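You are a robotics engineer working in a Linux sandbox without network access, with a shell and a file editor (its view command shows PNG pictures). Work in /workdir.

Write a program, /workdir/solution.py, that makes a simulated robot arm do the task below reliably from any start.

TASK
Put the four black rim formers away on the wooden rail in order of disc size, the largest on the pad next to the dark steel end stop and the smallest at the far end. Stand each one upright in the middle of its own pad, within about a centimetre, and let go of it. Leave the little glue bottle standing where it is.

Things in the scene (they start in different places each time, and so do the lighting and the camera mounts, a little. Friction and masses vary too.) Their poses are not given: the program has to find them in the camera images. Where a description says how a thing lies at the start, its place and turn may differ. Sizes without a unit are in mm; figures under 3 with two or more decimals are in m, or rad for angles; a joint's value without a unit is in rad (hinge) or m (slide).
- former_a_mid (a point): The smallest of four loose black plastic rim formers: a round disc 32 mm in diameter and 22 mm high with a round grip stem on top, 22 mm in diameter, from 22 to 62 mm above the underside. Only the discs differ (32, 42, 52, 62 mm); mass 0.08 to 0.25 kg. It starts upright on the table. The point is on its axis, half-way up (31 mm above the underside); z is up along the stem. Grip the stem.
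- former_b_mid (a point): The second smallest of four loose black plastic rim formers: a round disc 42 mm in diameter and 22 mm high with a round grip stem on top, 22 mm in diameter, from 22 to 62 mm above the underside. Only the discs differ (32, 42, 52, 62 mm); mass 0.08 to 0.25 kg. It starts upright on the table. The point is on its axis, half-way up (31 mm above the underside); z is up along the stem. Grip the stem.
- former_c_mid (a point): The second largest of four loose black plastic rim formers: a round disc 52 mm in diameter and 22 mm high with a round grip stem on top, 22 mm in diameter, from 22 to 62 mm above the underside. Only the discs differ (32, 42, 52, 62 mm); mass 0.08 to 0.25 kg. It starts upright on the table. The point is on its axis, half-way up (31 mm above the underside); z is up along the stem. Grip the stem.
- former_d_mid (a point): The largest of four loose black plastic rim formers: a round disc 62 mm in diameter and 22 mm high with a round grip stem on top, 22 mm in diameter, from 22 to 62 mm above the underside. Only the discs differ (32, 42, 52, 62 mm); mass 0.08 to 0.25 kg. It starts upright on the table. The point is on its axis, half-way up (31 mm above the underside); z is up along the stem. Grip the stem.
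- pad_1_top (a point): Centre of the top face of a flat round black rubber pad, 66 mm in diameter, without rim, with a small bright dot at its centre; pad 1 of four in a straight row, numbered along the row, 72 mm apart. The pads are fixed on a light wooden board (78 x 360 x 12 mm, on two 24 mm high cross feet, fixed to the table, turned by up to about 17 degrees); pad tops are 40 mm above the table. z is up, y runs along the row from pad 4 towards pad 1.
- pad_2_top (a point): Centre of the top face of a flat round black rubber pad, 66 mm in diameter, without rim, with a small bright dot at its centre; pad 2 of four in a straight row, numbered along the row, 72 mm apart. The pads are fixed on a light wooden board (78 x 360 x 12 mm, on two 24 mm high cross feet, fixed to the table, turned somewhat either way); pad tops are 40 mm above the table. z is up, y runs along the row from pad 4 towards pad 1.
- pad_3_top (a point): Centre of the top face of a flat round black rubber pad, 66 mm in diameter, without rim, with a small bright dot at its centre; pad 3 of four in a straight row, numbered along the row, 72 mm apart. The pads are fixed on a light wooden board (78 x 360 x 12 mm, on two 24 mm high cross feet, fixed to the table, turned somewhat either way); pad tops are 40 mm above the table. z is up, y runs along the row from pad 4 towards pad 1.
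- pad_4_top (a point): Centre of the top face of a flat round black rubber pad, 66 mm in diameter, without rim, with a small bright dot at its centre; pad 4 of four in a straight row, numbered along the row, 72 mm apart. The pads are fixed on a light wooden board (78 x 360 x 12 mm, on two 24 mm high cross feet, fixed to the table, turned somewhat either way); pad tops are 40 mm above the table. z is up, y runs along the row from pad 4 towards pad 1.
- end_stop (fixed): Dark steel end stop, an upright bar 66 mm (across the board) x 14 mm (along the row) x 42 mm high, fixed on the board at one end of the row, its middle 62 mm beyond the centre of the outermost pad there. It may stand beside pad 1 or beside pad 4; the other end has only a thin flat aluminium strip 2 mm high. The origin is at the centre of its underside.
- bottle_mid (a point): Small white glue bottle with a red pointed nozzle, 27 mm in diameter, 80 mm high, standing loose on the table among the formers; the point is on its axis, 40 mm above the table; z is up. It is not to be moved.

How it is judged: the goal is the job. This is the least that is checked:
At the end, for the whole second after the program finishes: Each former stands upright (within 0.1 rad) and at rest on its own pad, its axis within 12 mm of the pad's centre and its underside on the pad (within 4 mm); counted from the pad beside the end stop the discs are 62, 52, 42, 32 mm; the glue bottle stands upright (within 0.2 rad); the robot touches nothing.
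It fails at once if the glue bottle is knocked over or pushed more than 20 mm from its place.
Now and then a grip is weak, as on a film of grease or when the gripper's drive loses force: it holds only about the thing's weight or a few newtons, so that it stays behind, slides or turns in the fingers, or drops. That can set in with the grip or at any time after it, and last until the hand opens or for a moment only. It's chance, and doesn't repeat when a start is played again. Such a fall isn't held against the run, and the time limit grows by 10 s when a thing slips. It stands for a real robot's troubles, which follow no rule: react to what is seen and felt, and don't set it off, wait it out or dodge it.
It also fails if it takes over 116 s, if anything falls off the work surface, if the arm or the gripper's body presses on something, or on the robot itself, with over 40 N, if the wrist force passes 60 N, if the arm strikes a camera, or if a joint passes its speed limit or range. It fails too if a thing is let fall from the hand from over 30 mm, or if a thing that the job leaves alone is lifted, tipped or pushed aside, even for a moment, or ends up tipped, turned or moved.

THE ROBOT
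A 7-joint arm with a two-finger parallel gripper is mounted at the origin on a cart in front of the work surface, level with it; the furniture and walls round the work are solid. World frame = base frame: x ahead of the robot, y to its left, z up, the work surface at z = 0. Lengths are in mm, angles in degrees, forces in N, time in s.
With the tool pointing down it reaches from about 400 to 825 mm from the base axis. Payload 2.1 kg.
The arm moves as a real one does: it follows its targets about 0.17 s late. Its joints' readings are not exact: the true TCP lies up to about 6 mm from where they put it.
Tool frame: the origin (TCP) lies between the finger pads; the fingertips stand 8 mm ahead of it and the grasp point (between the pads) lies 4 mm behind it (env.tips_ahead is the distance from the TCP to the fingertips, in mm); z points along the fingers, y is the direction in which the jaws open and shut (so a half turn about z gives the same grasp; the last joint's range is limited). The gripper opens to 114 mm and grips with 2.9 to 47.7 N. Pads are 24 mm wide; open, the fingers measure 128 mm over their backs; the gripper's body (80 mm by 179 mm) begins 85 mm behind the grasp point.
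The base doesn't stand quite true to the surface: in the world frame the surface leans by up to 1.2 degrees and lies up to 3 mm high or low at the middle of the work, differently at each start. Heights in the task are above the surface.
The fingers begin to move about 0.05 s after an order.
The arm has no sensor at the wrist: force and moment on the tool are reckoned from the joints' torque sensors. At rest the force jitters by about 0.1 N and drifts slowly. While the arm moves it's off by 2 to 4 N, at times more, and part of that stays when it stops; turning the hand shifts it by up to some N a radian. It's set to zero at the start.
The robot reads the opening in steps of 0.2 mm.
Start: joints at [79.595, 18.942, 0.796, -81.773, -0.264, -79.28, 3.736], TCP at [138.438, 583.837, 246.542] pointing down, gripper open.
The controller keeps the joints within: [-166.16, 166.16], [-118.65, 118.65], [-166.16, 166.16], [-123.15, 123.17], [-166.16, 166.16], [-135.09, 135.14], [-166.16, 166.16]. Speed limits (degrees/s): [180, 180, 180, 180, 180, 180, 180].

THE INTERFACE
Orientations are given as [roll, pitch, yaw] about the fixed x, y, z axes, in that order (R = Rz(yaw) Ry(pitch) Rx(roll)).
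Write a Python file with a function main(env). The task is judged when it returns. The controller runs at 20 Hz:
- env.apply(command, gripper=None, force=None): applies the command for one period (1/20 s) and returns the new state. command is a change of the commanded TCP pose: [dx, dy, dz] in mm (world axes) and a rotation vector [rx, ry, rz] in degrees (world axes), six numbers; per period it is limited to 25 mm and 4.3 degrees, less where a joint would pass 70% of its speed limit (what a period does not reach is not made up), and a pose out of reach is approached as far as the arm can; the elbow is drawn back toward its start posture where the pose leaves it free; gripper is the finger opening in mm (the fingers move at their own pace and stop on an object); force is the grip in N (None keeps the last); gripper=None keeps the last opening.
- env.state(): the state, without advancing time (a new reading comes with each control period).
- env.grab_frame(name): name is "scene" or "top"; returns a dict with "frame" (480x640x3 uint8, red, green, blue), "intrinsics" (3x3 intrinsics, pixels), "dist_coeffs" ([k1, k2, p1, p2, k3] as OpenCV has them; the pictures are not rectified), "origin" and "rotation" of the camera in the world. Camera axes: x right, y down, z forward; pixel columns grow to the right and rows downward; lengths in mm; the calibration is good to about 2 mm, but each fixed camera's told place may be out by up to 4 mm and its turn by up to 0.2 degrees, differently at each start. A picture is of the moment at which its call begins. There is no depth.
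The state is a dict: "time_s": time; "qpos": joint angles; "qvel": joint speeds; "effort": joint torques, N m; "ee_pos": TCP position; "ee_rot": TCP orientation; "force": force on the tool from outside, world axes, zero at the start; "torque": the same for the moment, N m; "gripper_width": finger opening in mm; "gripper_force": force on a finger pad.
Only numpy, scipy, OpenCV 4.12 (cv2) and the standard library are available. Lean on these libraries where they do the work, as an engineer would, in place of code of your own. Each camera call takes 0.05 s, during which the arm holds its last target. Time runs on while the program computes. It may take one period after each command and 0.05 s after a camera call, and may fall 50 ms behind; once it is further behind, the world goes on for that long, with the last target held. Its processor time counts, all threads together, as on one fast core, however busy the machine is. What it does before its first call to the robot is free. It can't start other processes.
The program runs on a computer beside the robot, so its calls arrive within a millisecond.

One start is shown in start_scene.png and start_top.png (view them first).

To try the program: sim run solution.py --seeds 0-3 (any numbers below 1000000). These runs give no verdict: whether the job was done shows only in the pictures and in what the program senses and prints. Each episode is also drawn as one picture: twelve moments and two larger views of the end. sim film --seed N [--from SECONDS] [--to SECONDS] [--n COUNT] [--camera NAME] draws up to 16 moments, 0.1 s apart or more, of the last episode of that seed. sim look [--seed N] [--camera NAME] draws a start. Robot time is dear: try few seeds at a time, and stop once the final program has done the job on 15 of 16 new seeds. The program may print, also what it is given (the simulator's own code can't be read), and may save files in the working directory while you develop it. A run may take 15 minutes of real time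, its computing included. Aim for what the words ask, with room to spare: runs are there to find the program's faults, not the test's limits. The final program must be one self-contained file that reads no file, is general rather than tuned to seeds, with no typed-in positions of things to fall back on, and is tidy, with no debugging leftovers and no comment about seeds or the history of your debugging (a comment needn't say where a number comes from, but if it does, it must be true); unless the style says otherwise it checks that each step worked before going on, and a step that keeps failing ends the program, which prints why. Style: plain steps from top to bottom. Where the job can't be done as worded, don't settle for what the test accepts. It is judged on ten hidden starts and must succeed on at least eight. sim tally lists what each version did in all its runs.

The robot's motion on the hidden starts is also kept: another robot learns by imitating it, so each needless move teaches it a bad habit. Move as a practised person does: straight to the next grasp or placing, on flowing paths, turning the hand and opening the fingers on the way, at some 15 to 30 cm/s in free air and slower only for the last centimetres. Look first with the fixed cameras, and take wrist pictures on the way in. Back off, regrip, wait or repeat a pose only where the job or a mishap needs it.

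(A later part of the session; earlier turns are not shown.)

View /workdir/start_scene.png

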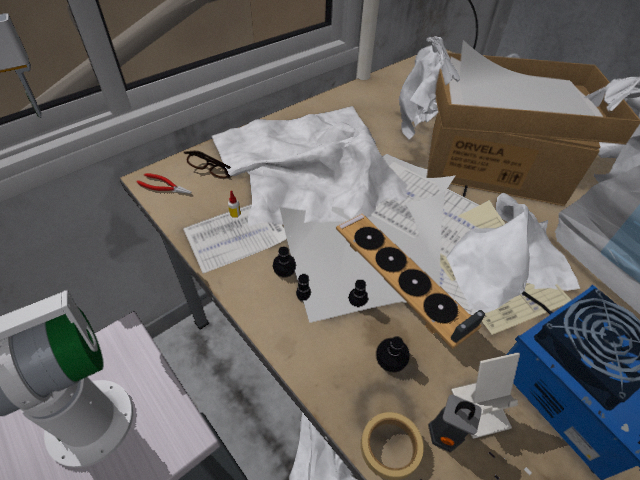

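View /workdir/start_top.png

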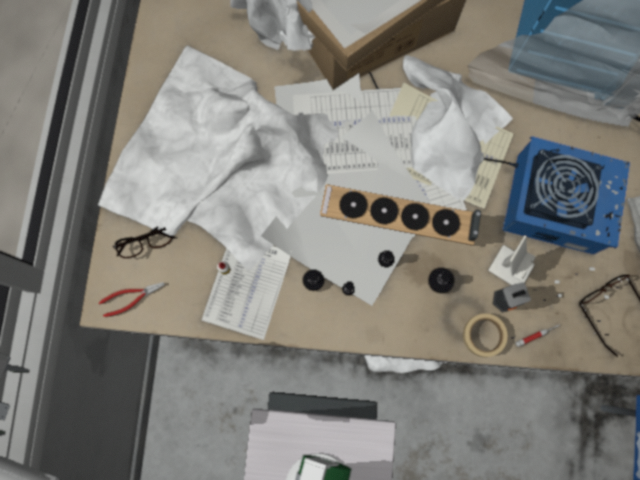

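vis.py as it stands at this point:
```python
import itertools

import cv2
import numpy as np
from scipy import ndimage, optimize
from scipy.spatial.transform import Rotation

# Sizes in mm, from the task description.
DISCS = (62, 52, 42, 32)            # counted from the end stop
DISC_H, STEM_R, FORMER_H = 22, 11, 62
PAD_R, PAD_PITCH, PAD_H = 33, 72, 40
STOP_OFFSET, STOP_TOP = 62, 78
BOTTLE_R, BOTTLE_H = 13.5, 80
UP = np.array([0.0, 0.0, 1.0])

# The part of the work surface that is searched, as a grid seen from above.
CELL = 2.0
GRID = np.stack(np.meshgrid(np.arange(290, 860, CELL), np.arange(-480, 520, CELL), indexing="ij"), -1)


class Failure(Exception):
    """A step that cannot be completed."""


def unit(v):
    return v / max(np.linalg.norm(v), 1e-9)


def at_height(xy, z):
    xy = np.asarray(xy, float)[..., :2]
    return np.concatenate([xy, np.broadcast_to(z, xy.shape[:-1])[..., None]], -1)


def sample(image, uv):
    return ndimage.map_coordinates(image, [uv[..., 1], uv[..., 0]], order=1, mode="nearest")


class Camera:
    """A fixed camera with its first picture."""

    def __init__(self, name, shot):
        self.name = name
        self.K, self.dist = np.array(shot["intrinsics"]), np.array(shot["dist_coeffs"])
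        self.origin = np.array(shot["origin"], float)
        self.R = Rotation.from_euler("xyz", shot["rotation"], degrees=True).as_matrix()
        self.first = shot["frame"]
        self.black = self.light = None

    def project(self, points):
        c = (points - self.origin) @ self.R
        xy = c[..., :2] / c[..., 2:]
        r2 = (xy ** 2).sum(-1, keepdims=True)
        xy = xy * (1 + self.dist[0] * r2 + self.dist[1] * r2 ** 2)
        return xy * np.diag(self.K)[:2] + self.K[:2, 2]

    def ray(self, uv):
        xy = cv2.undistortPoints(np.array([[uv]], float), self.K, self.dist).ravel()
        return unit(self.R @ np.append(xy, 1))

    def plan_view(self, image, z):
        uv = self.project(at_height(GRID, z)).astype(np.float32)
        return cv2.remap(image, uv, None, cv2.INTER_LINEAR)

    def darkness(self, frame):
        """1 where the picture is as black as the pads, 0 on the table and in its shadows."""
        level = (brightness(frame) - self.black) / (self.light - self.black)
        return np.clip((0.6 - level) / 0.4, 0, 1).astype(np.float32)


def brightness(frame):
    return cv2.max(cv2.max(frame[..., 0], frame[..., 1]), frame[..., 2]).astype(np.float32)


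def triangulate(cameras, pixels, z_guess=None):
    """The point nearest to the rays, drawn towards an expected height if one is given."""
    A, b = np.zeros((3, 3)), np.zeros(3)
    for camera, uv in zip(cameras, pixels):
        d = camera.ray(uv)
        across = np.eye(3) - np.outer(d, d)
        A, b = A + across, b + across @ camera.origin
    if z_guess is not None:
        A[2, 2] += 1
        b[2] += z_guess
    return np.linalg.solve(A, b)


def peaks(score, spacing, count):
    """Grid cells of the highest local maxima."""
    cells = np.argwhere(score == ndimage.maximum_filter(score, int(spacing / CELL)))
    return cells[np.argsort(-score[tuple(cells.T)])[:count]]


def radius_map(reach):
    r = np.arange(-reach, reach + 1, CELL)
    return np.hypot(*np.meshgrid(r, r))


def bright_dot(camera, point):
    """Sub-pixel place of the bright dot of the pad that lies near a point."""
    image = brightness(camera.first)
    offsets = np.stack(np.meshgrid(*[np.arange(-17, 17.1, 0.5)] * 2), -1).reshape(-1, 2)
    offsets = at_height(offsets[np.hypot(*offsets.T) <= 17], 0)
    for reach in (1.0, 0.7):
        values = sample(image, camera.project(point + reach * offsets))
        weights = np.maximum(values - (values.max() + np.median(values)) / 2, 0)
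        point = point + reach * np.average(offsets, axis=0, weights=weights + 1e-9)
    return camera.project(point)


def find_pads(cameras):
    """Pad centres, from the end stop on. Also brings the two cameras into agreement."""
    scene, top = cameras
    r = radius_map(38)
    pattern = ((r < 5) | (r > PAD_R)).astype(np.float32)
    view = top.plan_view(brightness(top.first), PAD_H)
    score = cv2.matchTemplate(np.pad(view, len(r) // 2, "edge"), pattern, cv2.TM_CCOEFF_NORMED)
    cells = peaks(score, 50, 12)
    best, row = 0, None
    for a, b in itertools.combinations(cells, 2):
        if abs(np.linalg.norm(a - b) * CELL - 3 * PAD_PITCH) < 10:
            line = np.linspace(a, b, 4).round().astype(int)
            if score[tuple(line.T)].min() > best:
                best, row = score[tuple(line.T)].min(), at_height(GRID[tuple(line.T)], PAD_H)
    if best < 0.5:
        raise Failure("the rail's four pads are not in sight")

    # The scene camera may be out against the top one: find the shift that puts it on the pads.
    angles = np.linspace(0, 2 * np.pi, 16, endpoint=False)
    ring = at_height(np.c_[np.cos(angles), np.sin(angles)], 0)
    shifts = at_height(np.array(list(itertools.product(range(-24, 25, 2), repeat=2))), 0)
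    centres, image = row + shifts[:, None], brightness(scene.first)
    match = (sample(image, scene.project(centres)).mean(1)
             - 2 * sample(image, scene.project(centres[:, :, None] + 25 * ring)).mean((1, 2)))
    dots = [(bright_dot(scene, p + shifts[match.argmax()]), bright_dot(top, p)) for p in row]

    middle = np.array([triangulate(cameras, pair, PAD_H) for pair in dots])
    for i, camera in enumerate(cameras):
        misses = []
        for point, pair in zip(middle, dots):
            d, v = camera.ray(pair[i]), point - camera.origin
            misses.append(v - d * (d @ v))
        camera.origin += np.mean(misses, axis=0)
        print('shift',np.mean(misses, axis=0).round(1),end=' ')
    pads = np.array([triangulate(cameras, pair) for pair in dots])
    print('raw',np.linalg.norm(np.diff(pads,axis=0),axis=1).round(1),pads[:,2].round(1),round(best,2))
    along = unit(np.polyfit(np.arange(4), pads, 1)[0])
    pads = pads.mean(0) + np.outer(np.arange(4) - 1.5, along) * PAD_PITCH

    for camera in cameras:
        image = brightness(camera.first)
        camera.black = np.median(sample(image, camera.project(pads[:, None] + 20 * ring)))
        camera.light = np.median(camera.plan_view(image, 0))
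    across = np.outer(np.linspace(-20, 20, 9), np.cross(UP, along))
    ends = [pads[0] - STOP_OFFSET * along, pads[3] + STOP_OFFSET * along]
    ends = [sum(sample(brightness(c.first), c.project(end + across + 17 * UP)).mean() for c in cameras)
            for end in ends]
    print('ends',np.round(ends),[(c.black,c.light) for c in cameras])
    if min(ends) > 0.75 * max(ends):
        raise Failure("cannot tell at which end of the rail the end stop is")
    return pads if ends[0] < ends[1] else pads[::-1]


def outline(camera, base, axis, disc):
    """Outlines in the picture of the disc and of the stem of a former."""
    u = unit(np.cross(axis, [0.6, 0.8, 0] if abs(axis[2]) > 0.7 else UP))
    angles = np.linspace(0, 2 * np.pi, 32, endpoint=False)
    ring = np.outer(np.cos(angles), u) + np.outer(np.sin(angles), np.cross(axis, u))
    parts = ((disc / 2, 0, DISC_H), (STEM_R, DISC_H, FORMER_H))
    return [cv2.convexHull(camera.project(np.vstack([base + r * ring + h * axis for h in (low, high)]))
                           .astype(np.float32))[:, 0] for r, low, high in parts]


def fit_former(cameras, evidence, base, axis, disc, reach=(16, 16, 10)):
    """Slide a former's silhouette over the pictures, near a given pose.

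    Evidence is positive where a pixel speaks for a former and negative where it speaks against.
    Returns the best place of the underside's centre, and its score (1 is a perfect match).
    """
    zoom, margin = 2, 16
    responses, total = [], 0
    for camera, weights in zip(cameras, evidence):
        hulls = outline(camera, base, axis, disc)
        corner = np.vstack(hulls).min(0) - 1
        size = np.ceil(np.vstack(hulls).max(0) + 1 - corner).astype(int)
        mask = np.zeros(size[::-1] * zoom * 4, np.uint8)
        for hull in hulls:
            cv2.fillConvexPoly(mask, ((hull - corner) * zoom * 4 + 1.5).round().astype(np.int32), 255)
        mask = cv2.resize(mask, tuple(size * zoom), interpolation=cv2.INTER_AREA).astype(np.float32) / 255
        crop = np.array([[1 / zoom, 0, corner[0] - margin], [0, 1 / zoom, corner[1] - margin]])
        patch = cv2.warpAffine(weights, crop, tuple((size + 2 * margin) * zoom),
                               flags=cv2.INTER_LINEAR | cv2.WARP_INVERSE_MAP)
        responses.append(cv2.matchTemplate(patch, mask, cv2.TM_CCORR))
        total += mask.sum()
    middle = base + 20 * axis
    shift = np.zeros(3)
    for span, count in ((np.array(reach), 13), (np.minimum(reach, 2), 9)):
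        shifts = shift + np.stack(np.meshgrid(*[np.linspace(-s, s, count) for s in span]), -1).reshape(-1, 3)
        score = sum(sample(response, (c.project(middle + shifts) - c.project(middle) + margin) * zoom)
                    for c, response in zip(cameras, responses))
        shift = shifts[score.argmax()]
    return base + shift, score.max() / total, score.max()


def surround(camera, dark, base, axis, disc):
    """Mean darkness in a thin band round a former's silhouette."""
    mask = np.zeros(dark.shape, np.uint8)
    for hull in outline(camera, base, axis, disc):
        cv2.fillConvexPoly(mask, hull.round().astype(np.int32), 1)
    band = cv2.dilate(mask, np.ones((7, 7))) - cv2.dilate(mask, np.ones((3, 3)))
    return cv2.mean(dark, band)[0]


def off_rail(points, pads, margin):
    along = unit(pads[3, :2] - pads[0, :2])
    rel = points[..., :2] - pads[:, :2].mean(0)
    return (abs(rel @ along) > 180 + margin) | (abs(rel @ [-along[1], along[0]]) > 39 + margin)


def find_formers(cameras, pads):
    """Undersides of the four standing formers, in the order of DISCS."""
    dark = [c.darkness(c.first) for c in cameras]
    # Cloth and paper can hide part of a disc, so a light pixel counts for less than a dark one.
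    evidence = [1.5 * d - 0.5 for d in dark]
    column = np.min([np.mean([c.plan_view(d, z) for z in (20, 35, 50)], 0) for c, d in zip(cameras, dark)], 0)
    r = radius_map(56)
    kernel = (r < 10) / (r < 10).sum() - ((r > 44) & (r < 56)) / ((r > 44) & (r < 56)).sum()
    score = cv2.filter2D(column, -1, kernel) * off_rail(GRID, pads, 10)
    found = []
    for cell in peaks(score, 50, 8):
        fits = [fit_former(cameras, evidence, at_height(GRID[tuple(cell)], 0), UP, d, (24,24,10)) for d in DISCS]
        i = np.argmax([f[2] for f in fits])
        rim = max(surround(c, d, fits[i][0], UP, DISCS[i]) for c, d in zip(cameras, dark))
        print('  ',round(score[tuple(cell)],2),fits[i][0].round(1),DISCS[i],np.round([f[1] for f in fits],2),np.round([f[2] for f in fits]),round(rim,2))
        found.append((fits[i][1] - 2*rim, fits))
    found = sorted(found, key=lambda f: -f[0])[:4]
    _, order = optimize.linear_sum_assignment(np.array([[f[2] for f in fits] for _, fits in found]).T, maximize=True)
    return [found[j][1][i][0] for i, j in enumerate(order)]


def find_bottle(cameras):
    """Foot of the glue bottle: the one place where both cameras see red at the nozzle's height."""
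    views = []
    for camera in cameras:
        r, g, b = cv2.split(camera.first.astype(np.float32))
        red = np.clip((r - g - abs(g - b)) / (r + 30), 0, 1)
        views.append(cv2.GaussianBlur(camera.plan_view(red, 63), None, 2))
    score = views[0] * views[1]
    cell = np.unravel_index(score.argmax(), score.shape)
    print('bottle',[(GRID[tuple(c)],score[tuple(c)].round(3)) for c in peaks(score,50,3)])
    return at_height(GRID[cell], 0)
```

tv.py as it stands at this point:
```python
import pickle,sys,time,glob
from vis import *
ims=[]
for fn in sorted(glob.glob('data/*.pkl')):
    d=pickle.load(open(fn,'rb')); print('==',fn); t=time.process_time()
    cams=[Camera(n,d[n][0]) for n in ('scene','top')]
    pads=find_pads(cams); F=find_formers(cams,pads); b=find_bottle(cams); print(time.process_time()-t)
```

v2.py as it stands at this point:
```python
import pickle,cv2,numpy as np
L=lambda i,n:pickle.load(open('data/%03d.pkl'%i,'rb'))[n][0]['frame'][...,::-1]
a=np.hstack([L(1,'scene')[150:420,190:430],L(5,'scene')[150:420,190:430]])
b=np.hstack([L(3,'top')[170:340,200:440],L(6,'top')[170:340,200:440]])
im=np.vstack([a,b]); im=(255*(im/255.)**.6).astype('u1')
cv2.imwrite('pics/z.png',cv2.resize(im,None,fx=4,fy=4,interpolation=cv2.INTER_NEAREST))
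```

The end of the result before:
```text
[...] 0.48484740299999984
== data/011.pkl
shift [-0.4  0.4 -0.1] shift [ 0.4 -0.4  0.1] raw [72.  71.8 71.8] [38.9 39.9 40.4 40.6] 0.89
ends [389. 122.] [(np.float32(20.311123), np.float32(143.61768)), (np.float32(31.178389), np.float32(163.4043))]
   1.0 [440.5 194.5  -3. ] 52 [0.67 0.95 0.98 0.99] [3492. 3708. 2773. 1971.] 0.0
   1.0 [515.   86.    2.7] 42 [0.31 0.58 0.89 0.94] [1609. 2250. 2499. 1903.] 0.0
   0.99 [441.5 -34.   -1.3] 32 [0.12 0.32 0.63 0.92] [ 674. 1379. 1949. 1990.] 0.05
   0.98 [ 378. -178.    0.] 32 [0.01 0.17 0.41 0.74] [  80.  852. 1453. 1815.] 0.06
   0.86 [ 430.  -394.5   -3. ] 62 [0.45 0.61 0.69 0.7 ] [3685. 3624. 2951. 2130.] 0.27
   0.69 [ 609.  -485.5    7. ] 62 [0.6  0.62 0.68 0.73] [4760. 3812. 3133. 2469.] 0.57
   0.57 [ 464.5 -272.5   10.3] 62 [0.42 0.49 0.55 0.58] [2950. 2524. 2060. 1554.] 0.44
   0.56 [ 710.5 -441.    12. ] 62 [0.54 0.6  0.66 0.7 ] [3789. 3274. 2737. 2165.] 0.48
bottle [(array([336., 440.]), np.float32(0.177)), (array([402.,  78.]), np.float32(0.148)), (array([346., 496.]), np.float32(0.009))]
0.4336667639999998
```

```bash
cd /workdir; python3 - <<'E'
s=open('vis.py').read()
s=s.replace('''        level = (brightness(frame) - self.black) / (self.light - self.black)
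        return np.clip((0.6 - level) / 0.4, 0, 1).astype(np.float32)''','''        image = brightness(frame)
        around = np.maximum(cv2.dilate(image, np.ones((5, 5))), self.light)
        level = (image - self.black) / (around - self.black)
        tint = (frame[..., 0].astype(np.float32) - frame[..., 2]) / (image + 20)
        return (np.clip((0.7 - level) / 0.35, 0, 1) * np.clip((0.34 - abs(tint)) / 0.1, 0, 1)).astype(np.float32)''')
s=s.replace('''    cells = np.argwhere(score == ndimage.maximum_filter(score, int(spacing / CELL)))
    return cells[np.argsort(-score[tuple(cells.T)])[:count]]''','''    score, cells = score.astype(np.float32), []
    for _ in range(count):
        cells.append(np.unravel_index(score.argmax(), score.shape))
        cv2.circle(score, tuple(map(int, cells[-1][::-1])), int(spacing / CELL), float(score.min()), -1)
    return np.array(cells)''')
s=s.replace("rim = max(surround(c, d, fits[i][0], UP, DISCS[i]) for c, d in zip(cameras, dark))","rims = [surround(c, d, fits[i][0], UP, DISCS[i]) for c, d in zip(cameras, dark)]; rim=np.mean(rims)").replace("round(rim,2))","np.round(rims,2))")
s=s.replace("        print('shift'","        #print('shift'").replace("    print('raw'","    #print('raw'").replace("    print('ends'","    #print('ends'")
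s=s.replace("peaks(score, 50, 8)","peaks(score, 45, 6)")
open('vis.py','w').write(s)
E
cat > tv.py <<'E'
import pickle,sys,time,glob
from vis import *
ims=[]
for fn in sorted(glob.glob('data/*.pkl')):
    d=pickle.load(open(fn,'rb')); print('==',fn); t=time.process_time()
    cams=[Camera(n,d[n][0]) for n in ('scene','top')]
    pads=find_pads(cams); F=find_formers(cams,pads); b=find_bottle(cams); print(time.process_time()-t)
    row=[]
    for c in cams:
      for f,D in zip(F,DISCS):
        u,v=c.project(f+25*UP).round().astype(int)
        im=cv2.resize(c.first[v-26:v+26,u-26:u+26,::-1],None,fx=3,fy=3,interpolation=0)
        for h in outline(c,f,UP,D): cv2.polylines(im,[((h-[u-26,v-26]+.5)*3-.5).round().astype('i4')],True,(0,255,0))
        row.append(im)
      u,v=c.project(F[0]+25*UP).round().astype(int)
      for f in F[::3]:
        u,v=c.project(f+25*UP).round().astype(int)
        row.append(cv2.cvtColor(cv2.resize((255*c.darkness(c.first)[v-26:v+26,u-26:u+26]).astype('u1'),None,fx=3,fy=3,interpolation=0),cv2.COLOR_GRAY2BGR))
    ims.append(np.hstack(row))
cv2.imwrite('pics/z.png',np.vstack(ims[-12:]))
E
OMP_NUM_THREADS=1 python3 tv.py | grep -v bottle
```

View /workdir/pics/z.png

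```text
== data/000.pkl
   1.0 [441.5  10.5   1. ] 52 [0.52 0.84 0.99 1.  ] [2907. 3509. 2989. 2101.] [0.01 0.  ]
   1.0 [571.   33.    6.8] 32 [-0.04  0.11  0.34  0.66] [-189.  442.  969. 1347.] [0. 0.]
   1.0 [461.5 288.    9.5] 42 [0.24 0.48 0.82 0.97] [1188. 1772. 2195. 1887.] [0. 0.]
   0.99 [ 473.  -272.5   -6.5] 62 [0.93 1.   1.   1.  ] [6481. 5192. 3730. 2659.] [0.07 0.03]
   0.9 [ 442.5 -394.5   -1.5] 62 [0.53 0.59 0.62 0.66] [4408. 3558. 2691. 2034.] [0.38 0.1 ]
   0.69 [486.5 481.5  11.5] 62 [0.37 0.39 0.44 0.49] [1643. 1319. 1122.  929.] [0.34 0.1 ]
0.4772986
== data/001.pkl
   1.0 [ 403.5 -161.5    4.7] 52 [0.47 0.8  0.99 1.  ] [3156. 3986. 3495. 2418.] [0. 0.]
   1.0 [ 455.5 -279.5    0. ] 62 [0.91 1.   1.   1.  ] [6595. 5306. 3781. 2660.] [0.02 0.07]
   0.99 [444.  124.5   3. ] 42 [0.18 0.41 0.75 0.97] [ 976. 1637. 2173. 1959.] [0. 0.]
   0.97 [482.  345.    3.7] 32 [0.08 0.24 0.48 0.77] [ 386.  885. 1288. 1509.] [0.08 0.01]
   0.92 [ 441.5 -384.5    6. ] 62 [0.45 0.57 0.66 0.74] [3840. 3474. 2869. 2283.] [0.2  0.33]
   0.53 [ 708.  -467.5   12. ] 62 [0.51 0.52 0.57 0.63] [3812. 2991. 2512. 2046.] [0.49 0.63]
0.438470103
== data/002.pkl
   1.0 [ 5.065e+02 -8.050e+01 -3.000e-01] 52 [0.39 0.69 0.94 0.98] [2183. 2873. 2842. 2112.] [0. 0.]
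   1.0 [363. 214.   8.] 62 [0.74 0.96 0.99 0.99] [3840. 3754. 2794. 1999.] [0. 0.]
   1.0 [ 434.5 -128.    -2. ] 42 [0.33 0.57 0.86 0.98] [2033. 2590. 2800. 2239.] [0.09 0.08]
   0.99 [ 4.81e+02  4.35e+01 -3.00e-01] 32 [-0.04  0.1   0.32  0.64] [-233.  401.  922. 1305.] [0.02 0.  ]
   0.84 [ 438.5 -392.     8. ] 62 [0.53 0.57 0.6  0.62] [4235. 3311. 2522. 1844.] [0.34 0.24]
   0.64 [ 434.5 -412.     1.3] 62 [0.46 0.55 0.58 0.62] [3941. 3453. 2676. 2027.] [0.46 0.38]
0.44256794600000005
== data/003.pkl
   1.0 [382.5 220.5  -0.5] 62 [0.73 0.96 0.98 0.99] [3809. 3766. 2809. 1994.] [0. 0.]
   1.0 [ 5.225e+02 -9.450e+01  2.000e-01] 42 [0.37 0.65 0.93 0.98] [2097. 2799. 2886. 2175.] [0.01 0.  ]
   1.0 [ 566.  -205.    -1.5] 32 [0.04 0.21 0.46 0.78] [ 259.  972. 1550. 1916.] [0.02 0.01]
   0.95 [565.  229.5   8.5] 32 [-0.11  0.02  0.2   0.43] [-496.   61.  514.  808.] [0. 0.]
   0.92 [ 441.  -391.     6.3] 62 [0.37 0.49 0.55 0.6 ] [3135. 3024. 2404. 1868.] [0.2  0.09]
   0.63 [ 503. -385.  -12.] 42 [0.17 0.26 0.37 0.49] [1329. 1532. 1587. 1502.] [0.15 0.17]
0.388268147
== data/004.pkl
   1.0 [556.  -9.   5.] 62 [0.71 0.95 0.98 0.99] [3792. 3791. 2840. 2028.] [0. 0.]
   1.0 [464.5 299.    0.7] 42 [0.22 0.46 0.79 0.97] [1085. 1683. 2108. 1877.] [0. 0.]
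   1.0 [423.   26.    1.2] 32 [-0.    0.16  0.42  0.82] [ -27.  683. 1260. 1677.] [0. 0.]
   1.0 [ 403.5 -229.5    1.8] 52 [0.49 0.84 0.99 1.  ] [3389. 4196. 3491. 2414.] [0.02 0.  ]
   0.95 [ 439. -390.    7.] 62 [0.39 0.51 0.58 0.64] [3060. 2908. 2346. 1837.] [0.17 0.06]
   0.57 [700. 232.  12.] 32 [-0.13 -0.09 -0.03  0.  ] [-596. -289.  -87.    8.] [0.18 0.08]
0.414102964
== data/005.pkl
   1.0 [ 4.615e+02 -1.205e+02 -3.000e-01] 52 [0.43 0.74 0.97 0.99] [2710. 3480. 3281. 2363.] [0. 0.]
   1.0 [417.5 -57.   -4. ] 42 [0.17 0.4  0.74 0.96] [1052. 1819. 2423. 2190.] [0. 0.]
   1.0 [500. 143.   4.] 52 [0.6  0.85 0.93 0.97] [3098. 3282. 2630. 1960.] [0.02 0.  ]
   0.99 [480.  260.    7.8] 32 [-0.03  0.12  0.34  0.64] [-144.  438.  924. 1267.] [0. 0.]
   0.94 [ 445.5 -387.    -8. ] 62 [0.38 0.51 0.56 0.64] [3275. 3231. 2553. 2055.] [0.2 0.1]
   0.59 [676. 200. -12.] 52 [0.14 0.19 0.18 0.09] [623. 627. 441. 175.] [0.35 0.26]
0.44391624899999993
== data/006.pkl
   1.0 [407.5 135.5   6.3] 62 [0.84 0.99 1.   1.  ] [4451. 3939. 2855. 1987.] [0. 0.]
   1.0 [ 457.  -139.     4.5] 52 [0.52 0.85 0.99 1.  ] [3160. 3865. 3219. 2237.] [0.01 0.  ]
   1.0 [473.  16.   8.] 32 [-0.03  0.12  0.34  0.69] [-187.  480.  998. 1387.] [0.04 0.01]
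   0.96 [522.5 287.5   5.7] 32 [0.07 0.25 0.5  0.72] [ 337.  872. 1263. 1337.] [0.07 0.01]
   0.91 [ 439. -389.   12.] 62 [0.46 0.57 0.64 0.73] [3748. 3310. 2629. 2118.] [0.27 0.19]
   0.55 [707.  231.5  12. ] 32 [-0.1  -0.04  0.01  0.05] [-413. -135.   29.   86.] [0.15 0.13]
0.4093878990000004
== data/007.pkl
   1.0 [451.5  64.5   1.7] 62 [0.84 0.99 1.   1.  ] [4629. 4108. 2994. 2105.] [0.01 0.  ]
   1.0 [533.5 -77.5   2.2] 32 [0.09 0.29 0.58 0.84] [ 527. 1232. 1811. 1882.] [0.01 0.01]
   1.0 [397.5 135.5   4.7] 52 [0.46 0.78 0.98 0.99] [2567. 3232. 2952. 2081.] [0. 0.]
   1.0 [569.  210.    8.5] 32 [-0.05  0.09  0.3   0.59] [-256.  316.  790. 1134.] [0. 0.]
   0.93 [ 442. -388.    0.] 62 [0.46 0.58 0.61 0.68] [3874. 3569. 2731. 2155.] [0.21 0.08]
   0.64 [ 470.  -388.5  -12. ] 62 [0.3  0.28 0.35 0.49] [2344. 1677. 1510. 1548.] [0.39 0.38]
0.4205929639999999
== data/008.pkl
   1.0 [453.5  69.5   1. ] 62 [0.83 0.99 1.   1.  ] [4410. 3965. 2878. 2012.] [0. 0.]
   1.0 [484.  -19.    2.2] 42 [0.13 0.35 0.67 0.93] [ 736. 1423. 1981. 1926.] [0. 0.]
   1.0 [ 557.5 -170.5    3.3] 52 [0.45 0.76 0.98 0.99] [2628. 3332. 3110. 2264.] [0. 0.]
   1.0 [366.5 280.    6.8] 32 [-0.04  0.11  0.33  0.66] [-216.  414.  937. 1323.] [0. 0.]
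   0.94 [ 441.5 -390.    -4.5] 52 [0.36 0.51 0.58 0.63] [2799. 2913. 2388. 1852.] [0.14 0.09]
   0.64 [ 774.  -487.5   12. ] 62 [0.61 0.66 0.68 0.71] [4020. 3351. 2678. 2086.] [0.63 0.31]
0.4049386669999997
== data/009.pkl
   1.0 [415.5 210.5   3.7] 52 [0.45 0.75 0.97 0.99] [2331. 2957. 2774. 1994.] [0. 0.]
   0.99 [520.  298.    1.3] 52 [0.44 0.66 0.82 0.9 ] [2104. 2367. 2163. 1741.] [0.09 0.01]
   0.99 [467.5  36.   -1.3] 32 [0.05 0.23 0.48 0.8 ] [ 275.  939. 1427. 1659.] [0.05 0.05]
   0.99 [478.  -34.5   1.5] 42 [0.14 0.35 0.68 0.94] [ 785. 1502. 2086. 2019.] [0. 0.]
   0.91 [ 437.  -386.5   11.5] 62 [0.5  0.61 0.68 0.79] [4100. 3627. 2896. 2367.] [0.23 0.26]
   0.71 [709. 231.  12.] 42 [0.03 0.1  0.17 0.21] [151. 343. 413. 388.] [0.22 0.11]
0.40124100400000007
== data/010.pkl
   1.0 [ 470.5 -116.5    1.8] 62 [0.81 0.99 1.   1.  ] [4845. 4442. 3232. 2270.] [0.01 0.  ]
   1.0 [408.5 298.    8.5] 32 [0.02 0.19 0.44 0.78] [ 118.  714. 1215. 1553.] [0. 0.]
   0.99 [445.5  72.5   3.5] 42 [0.26 0.49 0.83 0.98] [1378. 1955. 2396. 1988.] [0.05 0.02]
   0.99 [ 547.  -255.    -1.8] 52 [0.52 0.83 0.98 0.99] [3318. 4000. 3441. 2503.] [0.   0.01]
   0.91 [ 447. -385.   -7.] 62 [0.52 0.6  0.63 0.72] [4189. 3580. 2696. 2172.] [0.26 0.17]
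   0.57 [486.5 485.5  12. ] 62 [0.25 0.27 0.29 0.31] [1087.  905.  721.  588.] [0.32 0.07]
0.40046526500000024
== data/011.pkl
   1.0 [440.  194.   -1.3] 62 [0.75 0.97 0.99 0.99] [3875. 3787. 2793. 1978.] [0.01 0.  ]
   1.0 [516.  86.   1.] 42 [0.37 0.65 0.92 0.96] [1931. 2562. 2613. 1942.] [0.01 0.  ]
   0.99 [ 4.41e+02 -3.45e+01 -3.00e-01] 42 [0.19 0.41 0.72 0.95] [1101. 1747. 2225. 2052.] [0.04 0.03]
   0.98 [ 377.5 -178.5    2. ] 32 [0.07 0.24 0.49 0.81] [ 490. 1214. 1741. 1985.] [0.07 0.09]
   0.86 [ 459.  -287.5  -10. ] 62 [0.68 0.77 0.86 0.92] [4769. 4019. 3222. 2469.] [0.39 0.32]
   0.82 [ 430. -393.    9.] 62 [0.53 0.66 0.7  0.71] [4340. 3911. 3019. 2174.] [0.32 0.28]
0.44470944099999965
```

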